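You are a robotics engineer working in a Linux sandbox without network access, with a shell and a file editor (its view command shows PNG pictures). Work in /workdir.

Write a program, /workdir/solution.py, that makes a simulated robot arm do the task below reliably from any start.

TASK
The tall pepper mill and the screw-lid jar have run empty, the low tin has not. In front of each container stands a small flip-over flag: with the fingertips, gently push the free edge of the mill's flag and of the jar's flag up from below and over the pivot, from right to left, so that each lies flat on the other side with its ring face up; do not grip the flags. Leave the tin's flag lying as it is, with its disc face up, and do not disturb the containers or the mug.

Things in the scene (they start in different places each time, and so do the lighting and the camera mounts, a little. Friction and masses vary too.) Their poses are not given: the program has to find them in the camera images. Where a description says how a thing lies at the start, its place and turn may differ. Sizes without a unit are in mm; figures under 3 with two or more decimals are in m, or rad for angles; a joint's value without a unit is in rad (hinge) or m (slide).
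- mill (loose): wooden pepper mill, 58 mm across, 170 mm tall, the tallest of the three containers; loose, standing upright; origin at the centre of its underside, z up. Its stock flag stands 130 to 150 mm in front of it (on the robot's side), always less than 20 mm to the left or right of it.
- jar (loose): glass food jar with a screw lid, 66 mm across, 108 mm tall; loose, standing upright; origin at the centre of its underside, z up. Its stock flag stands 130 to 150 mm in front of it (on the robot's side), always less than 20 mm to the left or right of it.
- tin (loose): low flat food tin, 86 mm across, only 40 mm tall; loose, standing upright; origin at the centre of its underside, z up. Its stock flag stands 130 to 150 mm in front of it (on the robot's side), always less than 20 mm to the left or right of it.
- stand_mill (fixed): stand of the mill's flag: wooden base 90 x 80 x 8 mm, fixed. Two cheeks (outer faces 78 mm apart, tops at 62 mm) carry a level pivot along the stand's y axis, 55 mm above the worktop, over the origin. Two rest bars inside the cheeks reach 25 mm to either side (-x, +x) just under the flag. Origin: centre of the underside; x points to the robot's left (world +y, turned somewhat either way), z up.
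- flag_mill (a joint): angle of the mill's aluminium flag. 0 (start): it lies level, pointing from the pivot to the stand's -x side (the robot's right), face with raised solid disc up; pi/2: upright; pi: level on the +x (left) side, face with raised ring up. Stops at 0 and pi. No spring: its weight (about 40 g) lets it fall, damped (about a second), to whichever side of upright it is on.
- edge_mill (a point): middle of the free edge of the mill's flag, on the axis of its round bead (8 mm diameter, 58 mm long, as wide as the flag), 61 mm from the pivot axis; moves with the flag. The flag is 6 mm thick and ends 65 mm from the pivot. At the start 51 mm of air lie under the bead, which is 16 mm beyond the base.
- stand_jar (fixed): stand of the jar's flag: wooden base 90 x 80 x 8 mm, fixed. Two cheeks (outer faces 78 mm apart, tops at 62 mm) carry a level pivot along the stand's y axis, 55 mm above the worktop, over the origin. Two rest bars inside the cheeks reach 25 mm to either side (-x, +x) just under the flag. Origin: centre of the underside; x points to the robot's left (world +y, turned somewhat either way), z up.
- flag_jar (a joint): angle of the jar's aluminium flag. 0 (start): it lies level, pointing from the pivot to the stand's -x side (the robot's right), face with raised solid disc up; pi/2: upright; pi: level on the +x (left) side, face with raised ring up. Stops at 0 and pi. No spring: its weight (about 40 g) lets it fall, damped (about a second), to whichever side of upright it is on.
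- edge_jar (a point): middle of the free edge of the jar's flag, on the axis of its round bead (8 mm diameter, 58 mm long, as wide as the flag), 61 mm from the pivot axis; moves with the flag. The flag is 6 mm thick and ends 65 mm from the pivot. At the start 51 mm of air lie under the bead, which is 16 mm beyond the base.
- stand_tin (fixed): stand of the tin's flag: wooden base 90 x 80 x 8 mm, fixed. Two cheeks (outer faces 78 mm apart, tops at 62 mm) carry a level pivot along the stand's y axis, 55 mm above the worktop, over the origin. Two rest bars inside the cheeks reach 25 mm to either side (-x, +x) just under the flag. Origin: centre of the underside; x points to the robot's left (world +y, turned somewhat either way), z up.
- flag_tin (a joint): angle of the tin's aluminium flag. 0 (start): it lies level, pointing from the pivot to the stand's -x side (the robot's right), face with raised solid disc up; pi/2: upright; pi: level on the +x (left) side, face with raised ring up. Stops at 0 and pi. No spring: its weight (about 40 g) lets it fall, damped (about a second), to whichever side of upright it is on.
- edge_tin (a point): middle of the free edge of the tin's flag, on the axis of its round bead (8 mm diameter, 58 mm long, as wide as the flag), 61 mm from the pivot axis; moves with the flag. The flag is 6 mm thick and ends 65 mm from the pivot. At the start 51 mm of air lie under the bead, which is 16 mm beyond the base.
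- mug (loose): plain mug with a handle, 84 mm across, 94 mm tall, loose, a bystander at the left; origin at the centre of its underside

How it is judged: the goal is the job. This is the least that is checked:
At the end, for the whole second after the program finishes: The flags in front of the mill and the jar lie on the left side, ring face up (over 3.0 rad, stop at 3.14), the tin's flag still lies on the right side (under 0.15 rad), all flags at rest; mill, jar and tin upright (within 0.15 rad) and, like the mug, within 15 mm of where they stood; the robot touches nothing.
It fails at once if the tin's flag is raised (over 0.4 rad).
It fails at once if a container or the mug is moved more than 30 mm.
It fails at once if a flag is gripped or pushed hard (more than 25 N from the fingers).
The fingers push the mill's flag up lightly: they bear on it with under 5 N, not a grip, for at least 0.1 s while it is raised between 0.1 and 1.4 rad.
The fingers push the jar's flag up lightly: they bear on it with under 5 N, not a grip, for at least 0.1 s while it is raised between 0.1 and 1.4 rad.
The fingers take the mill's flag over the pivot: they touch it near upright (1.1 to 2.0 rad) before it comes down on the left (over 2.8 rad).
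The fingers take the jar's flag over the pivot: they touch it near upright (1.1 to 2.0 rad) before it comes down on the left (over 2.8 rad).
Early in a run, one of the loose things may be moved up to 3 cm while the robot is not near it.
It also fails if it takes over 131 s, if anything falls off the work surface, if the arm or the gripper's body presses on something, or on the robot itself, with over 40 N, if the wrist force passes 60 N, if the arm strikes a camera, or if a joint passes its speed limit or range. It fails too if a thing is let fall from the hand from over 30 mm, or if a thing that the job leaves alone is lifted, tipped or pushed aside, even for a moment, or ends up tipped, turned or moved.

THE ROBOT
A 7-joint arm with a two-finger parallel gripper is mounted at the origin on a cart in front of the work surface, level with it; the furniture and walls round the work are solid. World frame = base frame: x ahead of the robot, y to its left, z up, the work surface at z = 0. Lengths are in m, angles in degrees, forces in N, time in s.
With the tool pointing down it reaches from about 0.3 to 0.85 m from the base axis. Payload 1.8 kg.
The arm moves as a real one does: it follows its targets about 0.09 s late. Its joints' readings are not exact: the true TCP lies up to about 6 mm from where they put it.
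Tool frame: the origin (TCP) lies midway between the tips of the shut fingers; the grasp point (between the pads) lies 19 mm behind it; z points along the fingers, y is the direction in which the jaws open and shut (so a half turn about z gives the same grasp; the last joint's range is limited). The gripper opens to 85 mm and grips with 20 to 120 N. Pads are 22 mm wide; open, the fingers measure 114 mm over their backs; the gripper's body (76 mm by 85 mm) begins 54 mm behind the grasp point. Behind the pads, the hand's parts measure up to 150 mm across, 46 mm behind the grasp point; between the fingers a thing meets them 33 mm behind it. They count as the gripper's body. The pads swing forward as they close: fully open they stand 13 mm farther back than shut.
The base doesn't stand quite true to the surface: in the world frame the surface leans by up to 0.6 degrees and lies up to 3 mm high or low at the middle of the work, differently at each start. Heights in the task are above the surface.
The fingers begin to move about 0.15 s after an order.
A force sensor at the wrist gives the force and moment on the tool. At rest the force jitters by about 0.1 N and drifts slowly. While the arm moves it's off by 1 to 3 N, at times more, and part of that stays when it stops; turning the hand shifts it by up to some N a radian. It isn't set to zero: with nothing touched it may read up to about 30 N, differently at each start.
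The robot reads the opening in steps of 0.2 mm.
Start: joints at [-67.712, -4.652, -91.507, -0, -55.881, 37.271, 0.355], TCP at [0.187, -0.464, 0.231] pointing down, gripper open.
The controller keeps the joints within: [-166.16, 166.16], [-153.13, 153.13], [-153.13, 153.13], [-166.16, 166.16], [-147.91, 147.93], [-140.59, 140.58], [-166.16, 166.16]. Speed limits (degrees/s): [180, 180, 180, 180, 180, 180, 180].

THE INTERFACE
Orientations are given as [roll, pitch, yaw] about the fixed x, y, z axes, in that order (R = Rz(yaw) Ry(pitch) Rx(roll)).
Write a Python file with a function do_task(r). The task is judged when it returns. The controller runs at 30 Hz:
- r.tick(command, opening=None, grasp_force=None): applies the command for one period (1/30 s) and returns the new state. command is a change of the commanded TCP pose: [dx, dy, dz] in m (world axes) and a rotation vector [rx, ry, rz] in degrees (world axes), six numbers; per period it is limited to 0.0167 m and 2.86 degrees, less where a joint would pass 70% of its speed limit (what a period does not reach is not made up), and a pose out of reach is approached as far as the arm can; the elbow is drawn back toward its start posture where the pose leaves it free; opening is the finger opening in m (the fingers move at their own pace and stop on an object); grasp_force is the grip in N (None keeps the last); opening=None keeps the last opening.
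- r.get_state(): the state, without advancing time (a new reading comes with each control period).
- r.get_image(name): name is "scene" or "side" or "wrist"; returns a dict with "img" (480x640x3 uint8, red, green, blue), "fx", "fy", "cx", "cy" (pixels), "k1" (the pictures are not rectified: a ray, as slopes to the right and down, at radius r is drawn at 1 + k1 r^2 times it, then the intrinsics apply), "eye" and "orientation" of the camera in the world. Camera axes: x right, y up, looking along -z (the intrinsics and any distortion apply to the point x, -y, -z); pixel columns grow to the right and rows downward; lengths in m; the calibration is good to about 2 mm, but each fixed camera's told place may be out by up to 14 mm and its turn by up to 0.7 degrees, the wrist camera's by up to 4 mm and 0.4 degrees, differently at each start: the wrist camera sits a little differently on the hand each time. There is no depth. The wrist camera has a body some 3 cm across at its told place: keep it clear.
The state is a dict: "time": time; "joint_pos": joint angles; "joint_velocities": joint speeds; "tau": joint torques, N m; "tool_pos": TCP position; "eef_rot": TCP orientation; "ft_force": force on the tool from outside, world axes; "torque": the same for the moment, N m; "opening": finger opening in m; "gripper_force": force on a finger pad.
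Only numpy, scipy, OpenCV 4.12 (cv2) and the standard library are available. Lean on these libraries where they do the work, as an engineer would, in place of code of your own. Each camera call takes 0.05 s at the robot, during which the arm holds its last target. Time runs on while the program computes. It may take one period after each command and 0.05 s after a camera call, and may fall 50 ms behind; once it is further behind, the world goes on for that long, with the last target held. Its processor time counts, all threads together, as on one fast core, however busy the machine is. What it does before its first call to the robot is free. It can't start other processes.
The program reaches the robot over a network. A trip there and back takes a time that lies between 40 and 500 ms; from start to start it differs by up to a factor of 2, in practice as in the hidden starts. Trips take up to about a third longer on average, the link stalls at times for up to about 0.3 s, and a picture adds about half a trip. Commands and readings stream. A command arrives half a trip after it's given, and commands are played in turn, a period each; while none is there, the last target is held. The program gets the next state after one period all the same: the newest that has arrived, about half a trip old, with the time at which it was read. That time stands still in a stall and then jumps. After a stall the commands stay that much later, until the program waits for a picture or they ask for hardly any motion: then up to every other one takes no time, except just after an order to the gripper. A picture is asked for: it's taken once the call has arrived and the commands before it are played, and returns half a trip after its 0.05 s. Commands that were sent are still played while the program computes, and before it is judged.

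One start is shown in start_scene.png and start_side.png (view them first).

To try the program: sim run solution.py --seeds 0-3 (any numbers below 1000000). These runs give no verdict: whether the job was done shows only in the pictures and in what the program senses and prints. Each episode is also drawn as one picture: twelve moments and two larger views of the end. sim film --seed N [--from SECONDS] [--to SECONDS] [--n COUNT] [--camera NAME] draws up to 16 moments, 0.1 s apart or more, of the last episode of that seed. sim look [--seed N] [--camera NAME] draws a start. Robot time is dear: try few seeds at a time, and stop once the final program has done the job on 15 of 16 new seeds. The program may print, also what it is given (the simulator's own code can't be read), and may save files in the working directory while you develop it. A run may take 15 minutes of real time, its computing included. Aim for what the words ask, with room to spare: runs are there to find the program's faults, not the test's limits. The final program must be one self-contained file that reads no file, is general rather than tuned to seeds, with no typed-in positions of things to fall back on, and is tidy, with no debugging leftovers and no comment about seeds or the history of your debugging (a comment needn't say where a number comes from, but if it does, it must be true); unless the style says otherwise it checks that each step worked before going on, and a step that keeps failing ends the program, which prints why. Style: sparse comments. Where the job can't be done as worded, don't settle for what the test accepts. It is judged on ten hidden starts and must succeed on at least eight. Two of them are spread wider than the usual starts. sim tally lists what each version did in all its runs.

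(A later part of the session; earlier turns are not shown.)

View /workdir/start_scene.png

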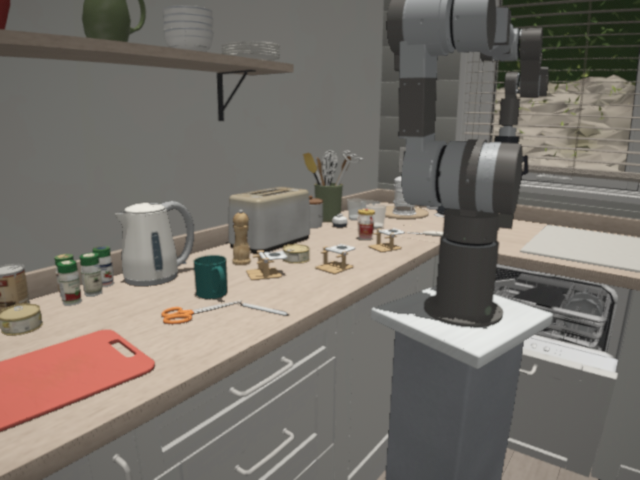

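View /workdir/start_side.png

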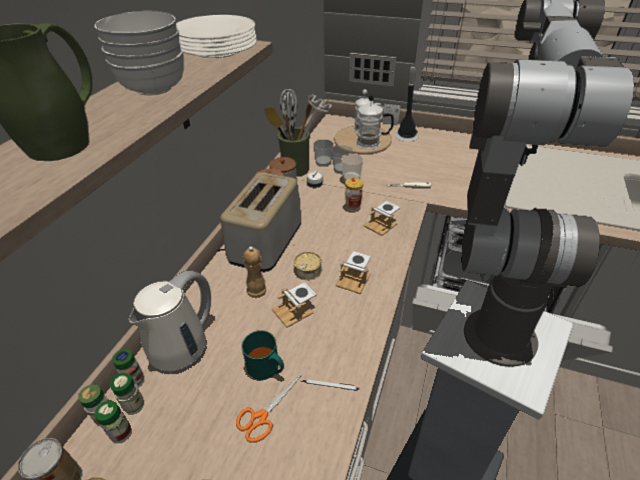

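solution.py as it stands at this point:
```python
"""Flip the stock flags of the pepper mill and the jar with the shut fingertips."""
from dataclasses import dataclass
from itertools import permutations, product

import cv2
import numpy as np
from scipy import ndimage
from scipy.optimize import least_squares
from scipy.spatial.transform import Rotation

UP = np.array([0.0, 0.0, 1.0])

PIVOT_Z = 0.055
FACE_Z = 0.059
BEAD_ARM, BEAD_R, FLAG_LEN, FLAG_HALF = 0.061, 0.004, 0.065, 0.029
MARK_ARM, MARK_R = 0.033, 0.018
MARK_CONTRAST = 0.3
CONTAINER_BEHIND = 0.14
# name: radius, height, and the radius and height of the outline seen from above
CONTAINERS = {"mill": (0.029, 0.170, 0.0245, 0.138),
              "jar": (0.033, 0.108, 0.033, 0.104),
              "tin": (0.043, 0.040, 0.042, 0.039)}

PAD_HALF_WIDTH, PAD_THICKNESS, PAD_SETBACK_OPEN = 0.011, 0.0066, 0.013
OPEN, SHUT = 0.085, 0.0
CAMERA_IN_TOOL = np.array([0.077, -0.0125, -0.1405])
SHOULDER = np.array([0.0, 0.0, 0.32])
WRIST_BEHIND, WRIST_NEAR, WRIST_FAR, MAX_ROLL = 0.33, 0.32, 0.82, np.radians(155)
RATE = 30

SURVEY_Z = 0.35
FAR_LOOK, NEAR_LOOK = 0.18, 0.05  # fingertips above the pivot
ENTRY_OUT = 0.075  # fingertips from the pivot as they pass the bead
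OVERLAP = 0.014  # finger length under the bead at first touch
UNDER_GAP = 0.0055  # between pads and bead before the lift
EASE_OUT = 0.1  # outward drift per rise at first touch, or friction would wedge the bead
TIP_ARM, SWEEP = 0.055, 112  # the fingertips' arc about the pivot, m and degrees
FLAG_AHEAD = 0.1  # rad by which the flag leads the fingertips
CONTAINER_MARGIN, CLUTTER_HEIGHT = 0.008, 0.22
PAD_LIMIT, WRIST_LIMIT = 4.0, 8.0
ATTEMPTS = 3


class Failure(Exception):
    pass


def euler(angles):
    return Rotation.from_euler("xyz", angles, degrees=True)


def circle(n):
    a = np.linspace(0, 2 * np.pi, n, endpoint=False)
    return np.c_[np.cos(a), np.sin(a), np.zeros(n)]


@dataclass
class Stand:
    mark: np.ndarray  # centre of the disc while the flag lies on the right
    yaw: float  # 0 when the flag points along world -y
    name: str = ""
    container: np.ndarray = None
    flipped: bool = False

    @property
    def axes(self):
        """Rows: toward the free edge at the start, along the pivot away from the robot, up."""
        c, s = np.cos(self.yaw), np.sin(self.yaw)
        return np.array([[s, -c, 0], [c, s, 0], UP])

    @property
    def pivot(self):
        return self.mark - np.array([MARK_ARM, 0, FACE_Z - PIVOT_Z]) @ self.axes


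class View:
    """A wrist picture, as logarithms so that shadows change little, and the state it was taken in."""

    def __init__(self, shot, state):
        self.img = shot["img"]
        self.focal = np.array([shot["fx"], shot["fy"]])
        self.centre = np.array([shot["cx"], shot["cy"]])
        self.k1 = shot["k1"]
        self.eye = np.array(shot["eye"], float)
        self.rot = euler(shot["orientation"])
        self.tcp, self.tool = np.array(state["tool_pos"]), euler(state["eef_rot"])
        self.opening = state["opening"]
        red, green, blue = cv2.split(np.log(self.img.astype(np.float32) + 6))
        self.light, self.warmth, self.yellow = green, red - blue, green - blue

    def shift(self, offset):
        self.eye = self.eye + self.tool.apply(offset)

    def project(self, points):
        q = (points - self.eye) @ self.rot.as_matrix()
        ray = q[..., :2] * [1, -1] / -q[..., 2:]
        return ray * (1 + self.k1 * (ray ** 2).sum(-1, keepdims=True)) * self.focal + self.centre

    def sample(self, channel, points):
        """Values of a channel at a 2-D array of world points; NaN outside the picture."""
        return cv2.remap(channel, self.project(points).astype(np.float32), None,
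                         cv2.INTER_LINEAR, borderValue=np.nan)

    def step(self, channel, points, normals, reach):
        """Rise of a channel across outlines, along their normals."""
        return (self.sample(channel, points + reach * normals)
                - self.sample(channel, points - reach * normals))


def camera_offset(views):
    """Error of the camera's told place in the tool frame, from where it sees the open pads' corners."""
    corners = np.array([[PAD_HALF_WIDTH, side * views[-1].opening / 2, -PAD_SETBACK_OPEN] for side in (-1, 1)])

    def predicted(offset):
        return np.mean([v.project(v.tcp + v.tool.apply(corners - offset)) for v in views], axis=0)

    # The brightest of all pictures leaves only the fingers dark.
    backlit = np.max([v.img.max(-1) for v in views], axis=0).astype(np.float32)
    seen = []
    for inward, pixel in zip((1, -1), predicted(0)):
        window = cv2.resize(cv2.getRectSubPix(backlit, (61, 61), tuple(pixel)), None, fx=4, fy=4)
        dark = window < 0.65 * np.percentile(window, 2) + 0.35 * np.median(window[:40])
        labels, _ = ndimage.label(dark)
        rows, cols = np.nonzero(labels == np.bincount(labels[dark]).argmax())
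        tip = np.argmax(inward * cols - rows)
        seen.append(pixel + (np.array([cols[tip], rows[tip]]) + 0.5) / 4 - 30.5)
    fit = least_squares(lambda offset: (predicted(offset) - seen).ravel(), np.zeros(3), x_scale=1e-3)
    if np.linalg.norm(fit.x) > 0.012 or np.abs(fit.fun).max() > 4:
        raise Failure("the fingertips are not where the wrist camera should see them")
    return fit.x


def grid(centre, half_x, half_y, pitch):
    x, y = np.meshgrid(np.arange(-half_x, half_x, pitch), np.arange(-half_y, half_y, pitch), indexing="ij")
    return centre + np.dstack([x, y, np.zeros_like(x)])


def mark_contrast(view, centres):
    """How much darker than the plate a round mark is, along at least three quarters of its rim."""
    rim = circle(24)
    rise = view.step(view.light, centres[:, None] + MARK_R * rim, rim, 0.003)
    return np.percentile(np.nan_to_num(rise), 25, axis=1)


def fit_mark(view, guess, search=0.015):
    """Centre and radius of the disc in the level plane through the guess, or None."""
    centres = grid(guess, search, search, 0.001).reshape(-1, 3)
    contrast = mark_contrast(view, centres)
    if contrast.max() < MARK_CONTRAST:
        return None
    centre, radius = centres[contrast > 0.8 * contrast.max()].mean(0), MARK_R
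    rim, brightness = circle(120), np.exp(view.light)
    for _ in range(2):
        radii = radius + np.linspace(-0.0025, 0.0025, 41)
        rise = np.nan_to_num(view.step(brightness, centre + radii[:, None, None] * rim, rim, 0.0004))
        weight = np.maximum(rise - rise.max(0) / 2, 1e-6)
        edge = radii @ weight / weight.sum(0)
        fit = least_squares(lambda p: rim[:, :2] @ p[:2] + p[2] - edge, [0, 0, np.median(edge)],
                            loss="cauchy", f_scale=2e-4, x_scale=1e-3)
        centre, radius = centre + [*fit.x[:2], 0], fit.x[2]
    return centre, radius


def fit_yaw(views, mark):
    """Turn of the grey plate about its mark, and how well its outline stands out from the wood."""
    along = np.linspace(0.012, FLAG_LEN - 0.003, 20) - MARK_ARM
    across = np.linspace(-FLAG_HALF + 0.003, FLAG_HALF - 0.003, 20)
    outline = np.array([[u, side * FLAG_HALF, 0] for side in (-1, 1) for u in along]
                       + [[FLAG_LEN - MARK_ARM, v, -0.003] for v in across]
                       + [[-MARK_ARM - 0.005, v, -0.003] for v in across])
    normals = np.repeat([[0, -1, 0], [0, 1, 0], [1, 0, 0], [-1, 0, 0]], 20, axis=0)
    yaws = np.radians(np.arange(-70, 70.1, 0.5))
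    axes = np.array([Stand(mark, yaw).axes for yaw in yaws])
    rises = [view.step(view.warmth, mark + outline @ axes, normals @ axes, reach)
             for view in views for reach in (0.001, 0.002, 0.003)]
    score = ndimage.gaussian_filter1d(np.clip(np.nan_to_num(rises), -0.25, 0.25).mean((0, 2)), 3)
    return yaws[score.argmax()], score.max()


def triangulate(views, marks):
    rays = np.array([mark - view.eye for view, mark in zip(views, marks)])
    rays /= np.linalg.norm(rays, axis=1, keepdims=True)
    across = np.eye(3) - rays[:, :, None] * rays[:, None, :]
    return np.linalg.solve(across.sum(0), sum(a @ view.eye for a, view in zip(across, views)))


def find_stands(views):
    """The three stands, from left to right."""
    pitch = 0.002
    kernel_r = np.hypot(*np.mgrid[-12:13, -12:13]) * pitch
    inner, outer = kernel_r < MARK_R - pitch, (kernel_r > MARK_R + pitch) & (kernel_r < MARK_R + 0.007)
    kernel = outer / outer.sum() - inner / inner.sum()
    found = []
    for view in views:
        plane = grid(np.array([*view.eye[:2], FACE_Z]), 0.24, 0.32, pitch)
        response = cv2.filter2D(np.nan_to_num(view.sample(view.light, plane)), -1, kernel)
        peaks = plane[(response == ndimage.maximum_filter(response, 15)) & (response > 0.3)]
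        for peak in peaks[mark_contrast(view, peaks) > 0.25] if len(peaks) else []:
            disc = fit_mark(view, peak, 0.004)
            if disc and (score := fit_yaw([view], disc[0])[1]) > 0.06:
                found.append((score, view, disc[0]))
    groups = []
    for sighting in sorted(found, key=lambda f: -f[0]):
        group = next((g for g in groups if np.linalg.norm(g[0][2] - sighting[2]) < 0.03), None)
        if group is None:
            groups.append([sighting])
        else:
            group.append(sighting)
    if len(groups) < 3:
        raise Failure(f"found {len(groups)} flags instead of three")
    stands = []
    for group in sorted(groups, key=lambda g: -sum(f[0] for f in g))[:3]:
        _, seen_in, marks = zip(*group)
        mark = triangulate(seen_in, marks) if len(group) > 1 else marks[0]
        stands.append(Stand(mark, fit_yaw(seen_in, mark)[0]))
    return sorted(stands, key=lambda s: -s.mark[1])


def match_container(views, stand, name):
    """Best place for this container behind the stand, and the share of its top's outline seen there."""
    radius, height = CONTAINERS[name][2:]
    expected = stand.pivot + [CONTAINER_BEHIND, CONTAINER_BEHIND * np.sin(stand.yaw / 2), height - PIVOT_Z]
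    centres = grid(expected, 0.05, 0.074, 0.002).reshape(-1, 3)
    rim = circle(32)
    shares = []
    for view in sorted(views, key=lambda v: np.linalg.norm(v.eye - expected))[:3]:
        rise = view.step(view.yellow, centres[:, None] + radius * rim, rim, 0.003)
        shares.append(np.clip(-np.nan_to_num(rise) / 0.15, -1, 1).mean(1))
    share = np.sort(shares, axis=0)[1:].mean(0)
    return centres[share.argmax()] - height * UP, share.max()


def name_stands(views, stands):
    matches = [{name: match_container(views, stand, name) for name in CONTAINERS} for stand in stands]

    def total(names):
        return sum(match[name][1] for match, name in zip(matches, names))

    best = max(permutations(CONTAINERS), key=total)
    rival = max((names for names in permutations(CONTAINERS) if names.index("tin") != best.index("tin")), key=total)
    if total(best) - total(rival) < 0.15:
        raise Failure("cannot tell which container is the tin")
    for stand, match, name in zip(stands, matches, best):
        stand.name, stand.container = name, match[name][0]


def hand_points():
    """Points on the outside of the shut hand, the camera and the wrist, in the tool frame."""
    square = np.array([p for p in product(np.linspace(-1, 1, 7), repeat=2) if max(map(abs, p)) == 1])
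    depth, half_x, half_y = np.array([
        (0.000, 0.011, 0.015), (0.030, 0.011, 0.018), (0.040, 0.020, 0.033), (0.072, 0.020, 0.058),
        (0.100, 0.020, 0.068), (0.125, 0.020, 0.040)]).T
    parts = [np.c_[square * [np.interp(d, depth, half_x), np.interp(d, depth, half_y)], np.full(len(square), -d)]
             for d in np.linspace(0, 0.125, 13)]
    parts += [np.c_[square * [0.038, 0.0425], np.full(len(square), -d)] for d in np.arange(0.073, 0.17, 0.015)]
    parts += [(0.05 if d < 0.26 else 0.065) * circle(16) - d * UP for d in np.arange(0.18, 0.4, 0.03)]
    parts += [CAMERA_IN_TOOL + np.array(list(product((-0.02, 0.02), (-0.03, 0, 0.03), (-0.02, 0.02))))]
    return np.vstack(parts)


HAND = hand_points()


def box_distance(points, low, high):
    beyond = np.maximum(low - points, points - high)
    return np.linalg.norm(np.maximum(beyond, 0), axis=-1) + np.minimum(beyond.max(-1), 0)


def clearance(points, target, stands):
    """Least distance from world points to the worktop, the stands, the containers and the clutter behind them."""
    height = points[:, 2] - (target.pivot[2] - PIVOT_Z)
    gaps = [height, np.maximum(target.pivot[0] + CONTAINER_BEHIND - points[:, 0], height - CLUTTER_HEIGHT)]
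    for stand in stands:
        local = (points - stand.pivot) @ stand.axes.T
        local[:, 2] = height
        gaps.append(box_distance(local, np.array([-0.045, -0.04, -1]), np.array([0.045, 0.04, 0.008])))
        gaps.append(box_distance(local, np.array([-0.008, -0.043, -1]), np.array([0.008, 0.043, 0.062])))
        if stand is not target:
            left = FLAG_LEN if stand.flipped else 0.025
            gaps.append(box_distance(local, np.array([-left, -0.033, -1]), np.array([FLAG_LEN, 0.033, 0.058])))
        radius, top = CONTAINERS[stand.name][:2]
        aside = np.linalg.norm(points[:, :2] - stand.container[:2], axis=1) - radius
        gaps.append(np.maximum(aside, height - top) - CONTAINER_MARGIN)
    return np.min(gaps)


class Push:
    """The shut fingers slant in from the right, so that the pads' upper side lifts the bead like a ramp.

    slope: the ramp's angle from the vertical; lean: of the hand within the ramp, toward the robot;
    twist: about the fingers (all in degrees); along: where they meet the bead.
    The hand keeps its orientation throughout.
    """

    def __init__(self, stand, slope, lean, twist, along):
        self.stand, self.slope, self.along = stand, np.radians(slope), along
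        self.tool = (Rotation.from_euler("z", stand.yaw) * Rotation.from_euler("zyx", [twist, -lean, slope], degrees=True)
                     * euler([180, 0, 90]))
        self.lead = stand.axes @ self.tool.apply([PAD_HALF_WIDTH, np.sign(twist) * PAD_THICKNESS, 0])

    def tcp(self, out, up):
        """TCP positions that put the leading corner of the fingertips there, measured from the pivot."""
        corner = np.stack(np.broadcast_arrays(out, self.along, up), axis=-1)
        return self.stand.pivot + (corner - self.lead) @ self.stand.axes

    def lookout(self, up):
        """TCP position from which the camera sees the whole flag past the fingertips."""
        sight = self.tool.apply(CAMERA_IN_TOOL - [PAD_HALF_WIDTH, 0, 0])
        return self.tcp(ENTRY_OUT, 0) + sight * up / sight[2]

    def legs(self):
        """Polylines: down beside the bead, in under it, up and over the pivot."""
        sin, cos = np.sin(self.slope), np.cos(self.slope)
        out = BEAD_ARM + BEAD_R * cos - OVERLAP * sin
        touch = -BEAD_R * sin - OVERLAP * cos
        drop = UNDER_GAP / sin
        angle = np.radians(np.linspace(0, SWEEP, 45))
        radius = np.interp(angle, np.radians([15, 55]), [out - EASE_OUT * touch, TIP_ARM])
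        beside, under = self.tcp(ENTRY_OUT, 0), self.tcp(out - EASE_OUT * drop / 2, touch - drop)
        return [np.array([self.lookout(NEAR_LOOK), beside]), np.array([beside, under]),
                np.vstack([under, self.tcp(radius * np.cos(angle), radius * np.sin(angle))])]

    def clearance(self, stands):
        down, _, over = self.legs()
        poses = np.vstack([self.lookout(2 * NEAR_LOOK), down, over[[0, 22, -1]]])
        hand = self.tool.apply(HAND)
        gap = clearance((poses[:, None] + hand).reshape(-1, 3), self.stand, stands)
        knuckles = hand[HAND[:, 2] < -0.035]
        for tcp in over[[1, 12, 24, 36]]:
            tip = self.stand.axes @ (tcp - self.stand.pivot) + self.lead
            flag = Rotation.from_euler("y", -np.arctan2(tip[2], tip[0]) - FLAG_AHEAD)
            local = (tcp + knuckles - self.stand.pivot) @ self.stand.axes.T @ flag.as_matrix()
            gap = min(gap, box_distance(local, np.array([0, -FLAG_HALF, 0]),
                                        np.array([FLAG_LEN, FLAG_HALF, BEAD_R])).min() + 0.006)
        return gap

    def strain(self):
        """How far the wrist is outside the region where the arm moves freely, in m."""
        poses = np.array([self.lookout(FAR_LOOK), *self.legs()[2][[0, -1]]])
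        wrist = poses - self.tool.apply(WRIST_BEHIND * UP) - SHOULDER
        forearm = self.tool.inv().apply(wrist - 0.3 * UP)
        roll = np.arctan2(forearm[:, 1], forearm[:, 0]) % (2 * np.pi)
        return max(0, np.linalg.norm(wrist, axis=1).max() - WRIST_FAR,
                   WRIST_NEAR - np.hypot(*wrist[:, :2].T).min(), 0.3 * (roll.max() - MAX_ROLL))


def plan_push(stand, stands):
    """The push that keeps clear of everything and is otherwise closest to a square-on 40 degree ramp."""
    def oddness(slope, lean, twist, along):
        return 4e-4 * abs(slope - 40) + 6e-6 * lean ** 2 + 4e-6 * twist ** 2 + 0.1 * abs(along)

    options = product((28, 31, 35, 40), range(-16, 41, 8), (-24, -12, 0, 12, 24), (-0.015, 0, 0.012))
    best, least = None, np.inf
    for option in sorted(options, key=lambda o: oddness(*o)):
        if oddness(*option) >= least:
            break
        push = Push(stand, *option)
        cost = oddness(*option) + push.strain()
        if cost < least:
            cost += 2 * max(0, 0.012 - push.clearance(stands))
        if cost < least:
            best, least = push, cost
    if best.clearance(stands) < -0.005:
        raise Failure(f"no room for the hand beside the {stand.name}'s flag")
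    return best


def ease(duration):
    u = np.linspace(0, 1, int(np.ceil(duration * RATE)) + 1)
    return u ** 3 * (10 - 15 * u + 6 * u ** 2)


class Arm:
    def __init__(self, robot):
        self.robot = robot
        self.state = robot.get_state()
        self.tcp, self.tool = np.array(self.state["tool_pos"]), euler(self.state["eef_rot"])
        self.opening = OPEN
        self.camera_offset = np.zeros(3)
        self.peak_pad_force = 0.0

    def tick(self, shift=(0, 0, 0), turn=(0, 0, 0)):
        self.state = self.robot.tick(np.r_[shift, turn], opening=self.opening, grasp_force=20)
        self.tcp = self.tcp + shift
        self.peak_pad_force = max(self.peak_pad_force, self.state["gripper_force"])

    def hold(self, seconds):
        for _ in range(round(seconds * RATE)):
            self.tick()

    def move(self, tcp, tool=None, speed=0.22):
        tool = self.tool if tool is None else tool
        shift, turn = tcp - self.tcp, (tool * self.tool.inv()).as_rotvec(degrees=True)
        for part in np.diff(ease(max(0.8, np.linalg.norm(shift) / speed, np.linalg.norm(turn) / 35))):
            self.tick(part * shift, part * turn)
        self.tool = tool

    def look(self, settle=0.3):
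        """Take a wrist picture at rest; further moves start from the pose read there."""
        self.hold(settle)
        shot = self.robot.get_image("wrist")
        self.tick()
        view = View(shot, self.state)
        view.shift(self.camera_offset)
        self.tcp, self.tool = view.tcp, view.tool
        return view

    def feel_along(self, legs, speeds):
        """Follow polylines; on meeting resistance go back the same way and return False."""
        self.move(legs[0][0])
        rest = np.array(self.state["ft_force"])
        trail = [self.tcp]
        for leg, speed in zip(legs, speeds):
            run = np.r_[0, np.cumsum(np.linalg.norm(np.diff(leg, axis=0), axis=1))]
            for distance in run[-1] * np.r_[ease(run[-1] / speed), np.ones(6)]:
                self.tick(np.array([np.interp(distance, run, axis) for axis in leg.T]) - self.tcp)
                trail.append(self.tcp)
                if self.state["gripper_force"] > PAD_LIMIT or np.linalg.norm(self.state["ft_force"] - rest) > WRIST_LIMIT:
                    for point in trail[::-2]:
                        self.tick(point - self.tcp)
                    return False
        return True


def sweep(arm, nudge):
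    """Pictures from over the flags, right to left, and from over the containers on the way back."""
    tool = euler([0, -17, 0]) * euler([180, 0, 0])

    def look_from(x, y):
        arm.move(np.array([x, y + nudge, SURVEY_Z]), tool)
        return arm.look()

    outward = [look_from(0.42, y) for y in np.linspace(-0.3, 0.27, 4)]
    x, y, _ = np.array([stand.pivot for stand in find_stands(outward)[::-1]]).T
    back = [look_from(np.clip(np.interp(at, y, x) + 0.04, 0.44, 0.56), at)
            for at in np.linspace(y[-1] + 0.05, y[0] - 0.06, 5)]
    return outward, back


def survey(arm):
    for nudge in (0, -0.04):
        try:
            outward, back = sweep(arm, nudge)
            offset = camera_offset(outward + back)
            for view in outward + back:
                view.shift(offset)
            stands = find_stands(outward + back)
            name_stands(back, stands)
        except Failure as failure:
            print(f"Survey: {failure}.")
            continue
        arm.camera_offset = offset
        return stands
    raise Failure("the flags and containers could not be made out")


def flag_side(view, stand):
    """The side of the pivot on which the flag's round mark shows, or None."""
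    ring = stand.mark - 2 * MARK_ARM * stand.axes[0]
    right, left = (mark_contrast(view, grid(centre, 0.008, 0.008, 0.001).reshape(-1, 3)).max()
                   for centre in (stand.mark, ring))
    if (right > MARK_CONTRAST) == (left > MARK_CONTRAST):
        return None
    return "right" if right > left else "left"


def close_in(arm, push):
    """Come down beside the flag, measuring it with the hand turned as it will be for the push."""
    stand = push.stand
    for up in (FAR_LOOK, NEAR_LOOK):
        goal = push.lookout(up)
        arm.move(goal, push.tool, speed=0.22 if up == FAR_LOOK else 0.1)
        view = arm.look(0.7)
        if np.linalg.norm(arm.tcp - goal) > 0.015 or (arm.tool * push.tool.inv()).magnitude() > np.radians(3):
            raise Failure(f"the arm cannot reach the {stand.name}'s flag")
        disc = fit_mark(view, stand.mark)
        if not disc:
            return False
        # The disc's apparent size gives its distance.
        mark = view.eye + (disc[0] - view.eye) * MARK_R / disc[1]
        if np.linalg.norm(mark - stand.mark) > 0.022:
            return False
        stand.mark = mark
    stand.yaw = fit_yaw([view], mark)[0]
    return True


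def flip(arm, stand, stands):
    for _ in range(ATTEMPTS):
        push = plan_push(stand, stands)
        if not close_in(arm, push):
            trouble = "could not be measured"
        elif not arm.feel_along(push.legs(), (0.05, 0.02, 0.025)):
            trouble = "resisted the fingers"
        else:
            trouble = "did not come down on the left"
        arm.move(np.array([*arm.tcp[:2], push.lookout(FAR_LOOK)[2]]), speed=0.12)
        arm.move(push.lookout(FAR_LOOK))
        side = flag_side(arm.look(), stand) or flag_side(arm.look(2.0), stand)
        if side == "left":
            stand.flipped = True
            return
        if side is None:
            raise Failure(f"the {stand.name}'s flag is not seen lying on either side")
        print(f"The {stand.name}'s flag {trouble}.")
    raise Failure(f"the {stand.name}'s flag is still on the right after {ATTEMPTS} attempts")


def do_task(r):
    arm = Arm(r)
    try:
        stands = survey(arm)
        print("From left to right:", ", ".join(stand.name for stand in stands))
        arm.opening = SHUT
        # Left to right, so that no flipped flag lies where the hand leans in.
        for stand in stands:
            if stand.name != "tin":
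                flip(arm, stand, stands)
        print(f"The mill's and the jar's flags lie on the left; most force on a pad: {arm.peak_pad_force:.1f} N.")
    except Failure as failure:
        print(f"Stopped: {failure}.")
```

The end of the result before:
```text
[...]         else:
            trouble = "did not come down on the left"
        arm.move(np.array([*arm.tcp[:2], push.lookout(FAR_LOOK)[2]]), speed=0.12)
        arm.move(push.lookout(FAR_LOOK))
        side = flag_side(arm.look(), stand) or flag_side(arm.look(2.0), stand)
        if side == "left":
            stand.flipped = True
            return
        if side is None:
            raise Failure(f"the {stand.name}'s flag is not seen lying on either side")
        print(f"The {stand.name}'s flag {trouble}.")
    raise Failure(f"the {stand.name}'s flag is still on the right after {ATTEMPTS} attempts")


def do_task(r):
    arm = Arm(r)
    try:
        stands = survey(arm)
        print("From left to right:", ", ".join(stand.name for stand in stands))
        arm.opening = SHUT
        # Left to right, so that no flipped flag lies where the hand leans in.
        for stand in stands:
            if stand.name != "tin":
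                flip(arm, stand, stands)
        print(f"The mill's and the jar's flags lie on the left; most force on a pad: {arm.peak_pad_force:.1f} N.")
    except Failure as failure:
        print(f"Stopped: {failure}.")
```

```bash
cd /workdir; python3 - <<'E'
s=open('solution.py').read()
def rep(a,b):
    global s
    assert s.count(a)==1,a
    s=s.replace(a,b)
rep("search=0.015","search=0.022");rep("stand.mark) > 0.022","stand.mark) > 0.03")
rep('''(Rotation.from_euler("z", stand.yaw) * Rotation.from_euler("zyx", [twist, -lean, slope], degrees=True)
                     * euler([180, 0, 90]))''','''(Rotation.from_euler("z", stand.yaw)
                     * Rotation.from_euler("zyx", [twist, -lean, slope], degrees=True) * euler([180, 0, 90]))''')
rep('''                if self.state["gripper_force"] > PAD_LIMIT or np.linalg.norm(self.state["ft_force"] - rest) > WRIST_LIMIT:
''','''                wrist_force = np.linalg.norm(self.state["ft_force"] - rest)
                if self.state["gripper_force"] > PAD_LIMIT or wrist_force > WRIST_LIMIT:
''')
rep('''    rival = max((names for names in permutations(CONTAINERS) if names.index("tin") != best.index("tin")), key=total)
    if total(best) - total(rival) < 0.15:''','''    rival = max(total(names) for names in permutations(CONTAINERS) if names.index("tin") != best.index("tin"))
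    if total(best) - rival < 0.15:''')
rep("        knuckles = hand[","        # The knuckles must also miss the rising flag, by a smaller margin.\n        knuckles = hand[")
rep("CAMERA_IN_TOOL = np.array([0.077, -0.0125, -0.1405])\n","CAMERA_IN_TOOL = np.array([0.077, -0.0125, -0.1405])\n")
open('solution.py','w').write(s)
E
cat solution.py > dbg.py; cat >> dbg.py <<'E'
_fa=Arm.feel_along; _n=[0]
def _inject(self,legs,speeds):
    global PAD_LIMIT
    _n[0]+=1; PAD_LIMIT=0.05 if _n[0]==3 else 4.0
    if _n[0]==1: legs=[legs[0],legs[0][[1,1]]+[[0,0,0],[0,0,.01]]]
    return _fa(self,legs,speeds)
Arm.feel_along=_inject
E
cat tail.py >> dbg.py; sim run dbg.py --seeds 11
```

```text
seed 11: ran (87.76 s, 1.6 s of it while the program computed)
  peaks (forces smoothed over 0.04 s; joint_speed as a share of its limit): {'wrist_N': 5.61, 'joint_speed': 0.43}
  printed:
    From left to right: jar, tin, mill
     push 27.1 30.0 True dF 0.95
    The jar's flag did not come down on the left.
     push 38.5 47.8 True dF 1.08
      pad max 0.43 touch s 2.9 first touch out/up -1.2 6.4
     push 57.6 65.4 False dF 1.62
      pad max 0.4 touch s 1.0 first touch out/up 0.6 8.8
    The mill's flag resisted the fingers.
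     push 73.7 82.9 True dF 1.22
      pad max 0.25 touch s 3.0 first touch out/up 0.7 8.7
    The mill's and the jar's flags lie on the left; most force on a pad: 0.4 N.
    tag 5244
seed 11 drawn, picture: /workdir/pics/film_13_11.png
1 run
```

```bash
cd /workdir; sim run solution.py --seeds 1000-1003; sim run solution.py --seeds 1004-1007
cat > ends.py <<'E'
import sys,glob,subprocess,re,cv2,numpy as np
T=[]
for s in sys.argv[1:]:
    o=subprocess.run(f'sim film --seed {s} --from 0 --to 200 --n 2 --camera side',shell=True,capture_output=True,text=True).stdout
    I=cv2.imread(re.search(r'/\S+png',o).group());w=I.shape[1]//2
    a,b=[cv2.resize(x,(640,480))[150:400,200:450] for x in (I[:,:w],I[:,w:2*w])]
    t=np.hstack([cv2.resize(x,None,fx=2,fy=2,interpolation=cv2.INTER_CUBIC) for x in (b,np.clip(abs(a.astype(int)-b)*3,0,255).astype('u1'))])
    cv2.putText(t,s,(5,25),0,.8,(0,0,255),2);T.append(t)
print(I.shape)
cv2.imwrite('m.png',np.vstack([np.hstack(T[i:i+2]) for i in range(0,len(T),2)]))
E
python3 ends.py $(seq 1000 1007)
```

View /workdir/m.png

```text
seed 1000: ran (62.75 s, 1.33 s of it while the program computed)
  peaks (forces smoothed over 0.04 s; joint_speed as a share of its limit): {'wrist_N': 4.65, 'joint_speed': 0.45}
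  printed:
    From left to right: jar, tin, mill
    The mill's and the jar's flags lie on the left; most force on a pad: 0.4 N.
seed 1001: stopped at 29.47 s: the arm or the gripper's body pressed on something with over 40 N (gripper body on toaster_1_c1) (29.47 s, 1.32 s of it while the program computed)
  peaks (forces smoothed over 0.04 s; joint_speed as a share of its limit): {'wrist_N': 40.57, 'joint_speed': 0.44}
  printed:
    From left to right: jar, mill, tin
seed 1002: ran (56.41 s, 1.53 s of it while the program computed)
  peaks (forces smoothed over 0.04 s; joint_speed as a share of its limit): {'wrist_N': 4.72, 'joint_speed': 0.45}
  printed:
    From left to right: jar, mill, tin
    The mill's and the jar's flags lie on the left; most force on a pad: 0.3 N.
seed 1003: ran (60.3 s, 1.35 s of it while the program computed)
  peaks (forces smoothed over 0.04 s; joint_speed as a share of its limit): {'wrist_N': 4.79, 'joint_speed': 0.45}
  printed:
    From left to right: jar, tin, mill
    The mill's and the jar's flags lie on the left; most force on a pad: 0.3 N.
seed 1000 drawn, picture: /workdir/pics/film_17_1000.png
seed 1001 drawn, picture: /workdir/pics/film_17_1001.png
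seed 1002 drawn, picture: /workdir/pics/film_17_1002.png
seed 1003 drawn, picture: /workdir/pics/film_17_1003.png
4 run
seed 1004: ran (56.48 s, 2.1 s of it while the program computed)
  peaks (forces smoothed over 0.04 s; joint_speed as a share of its limit): {'wrist_N': 5.08, 'joint_speed': 0.44}
  printed:
    From left to right: jar, tin, mill
    The mill's and the jar's flags lie on the left; most force on a pad: 0.3 N.
seed 1005: ran (35.73 s, 0.42 s of it while the program computed)
  peaks (forces smoothed over 0.04 s; joint_speed as a share of its limit): {'wrist_N': 5.24, 'joint_speed': 0.45}
  printed:
    Survey: the fingertips are not where the wrist camera should see them.
    Survey: the fingertips are not where the wrist camera should see them.
    Stopped: the flags and containers could not be made out.
seed 1006: ran (55.57 s, 1.44 s of it while the program computed)
  peaks (forces smoothed over 0.04 s; joint_speed as a share of its limit): {'wrist_N': 5.27, 'joint_speed': 0.61}
  printed:
    From left to right: tin, mill, jar
    The mill's and the jar's flags lie on the left; most force on a pad: 0.4 N.
seed 1007: ran (58.63 s, 1.44 s of it while the program computed)
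  peaks (forces smoothed over 0.04 s; joint_speed as a share of its limit): {'wrist_N': 4.73, 'joint_speed': 0.44}
  printed:
    From left to right: mill, tin, jar
    The mill's and the jar's flags lie on the left; most force on a pad: 0.2 N.
seed 1004 drawn, picture: /workdir/pics/film_21_1004.png
seed 1005 drawn, picture: /workdir/pics/film_21_1005.png
seed 1006 drawn, picture: /workdir/pics/film_21_1006.png
seed 1007 drawn, picture: /workdir/pics/film_21_1007.png
4 run
(450, 1200, 3)
```

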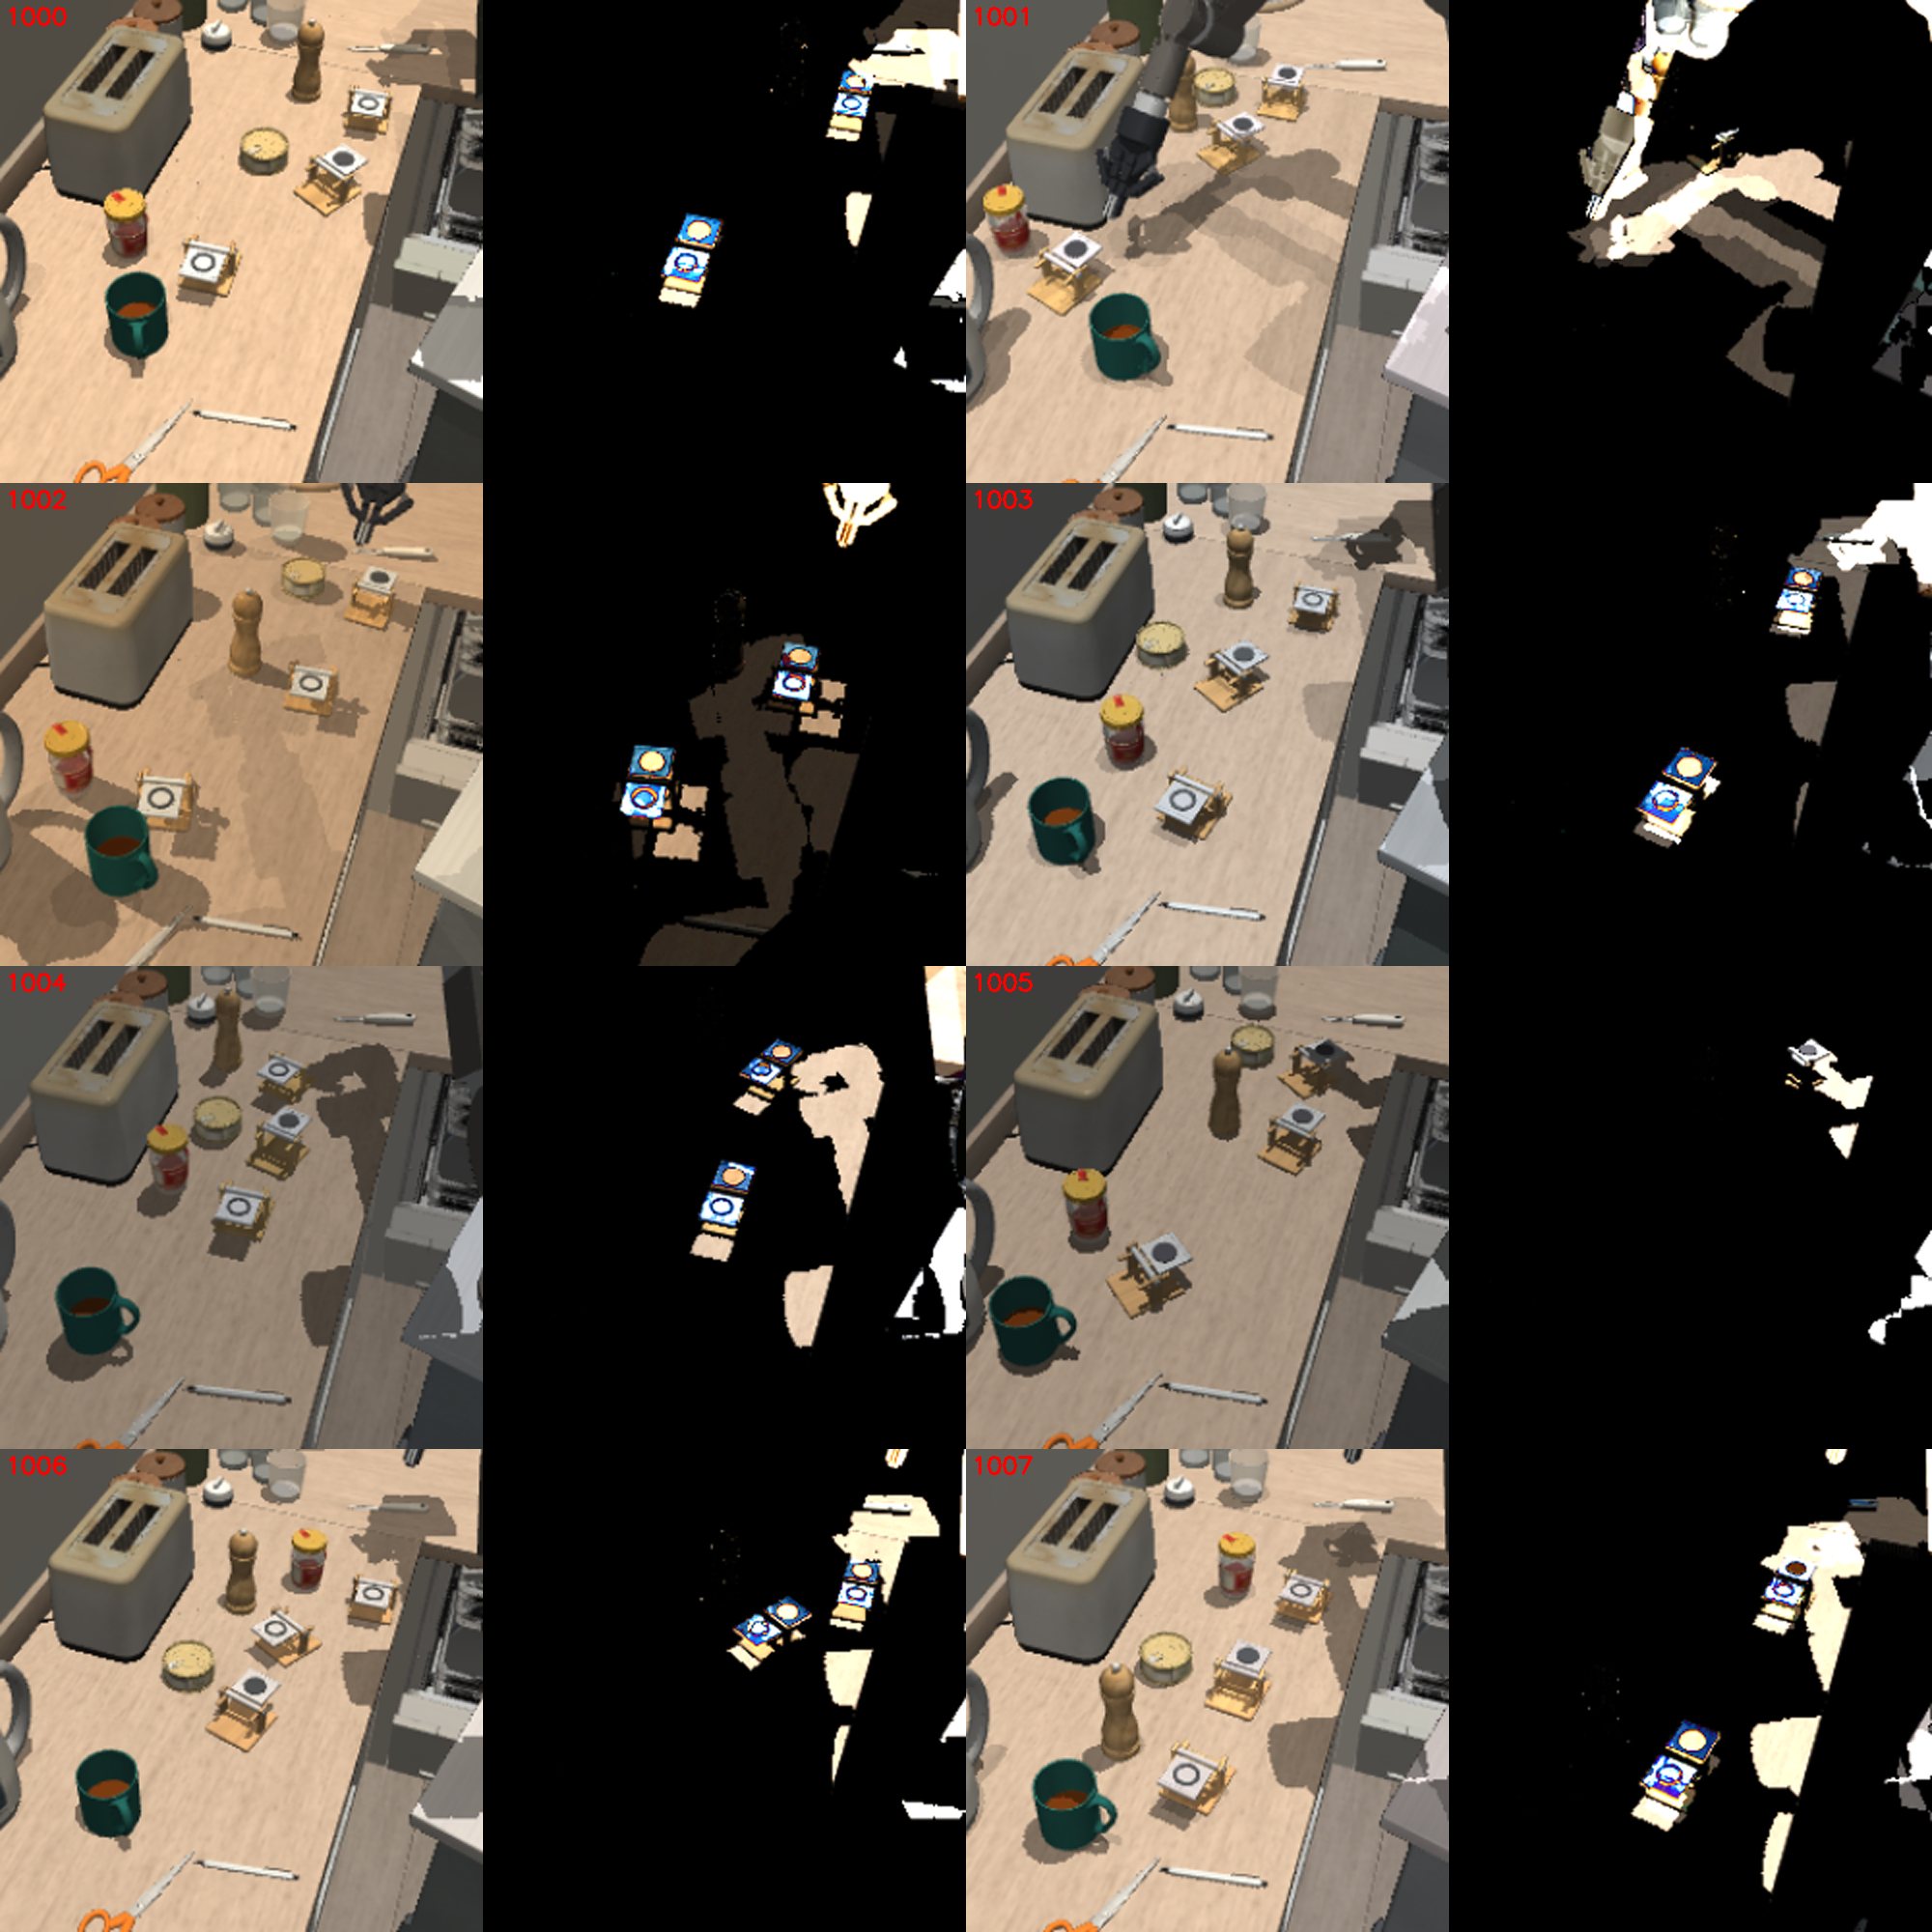

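```bash
cd /workdir; cat solution.py > dbg.py; cat >> dbg.py <<'E'
def do_task(r): sweep(Arm(r),0)
E
cat tail.py >> dbg.py; sim run dbg.py --seeds 1001,1005 | grep -E "tag|seed"; ls -t d | head -2; python3 - <<'E'
from solution import *
import pickle,glob,os
T=[]
for f in sorted(glob.glob('d/c*.pk'),key=os.path.getmtime)[-2:]:
    D=pickle.load(open(f,'rb'));V=[View(d,D[1][d['i']][1]) for d in D[0]]
    M=np.max([v.img for v in V],0)
    T.append(np.hstack([V[5].img]+[cv2.resize(x,None,fx=6,fy=6) for x in (M[290:370,190:290],M[290:370,440:540])]))
    try:print(f,camera_offset(V))
    except Failure as e:print(f,e)
cv2.imwrite('m.png',np.vstack(T)[:,:,::-1])
E
```

View /workdir/m.png

```text
seed 1001: ran (21.57 s, 0.22 s of it while the program computed)
    tag 5527
seed 1005: ran (19.21 s, 0.19 s of it while the program computed)
    tag 10355
seed 1001 drawn, picture: /workdir/pics/film_23_1001.png
seed 1005 drawn, picture: /workdir/pics/film_23_1005.png
c5527.pk
c10355.pk
d/c10355.pk the fingertips are not where the wrist camera should see them
d/c5527.pk [ 0.00347298 -0.00338257  0.00011638]
```

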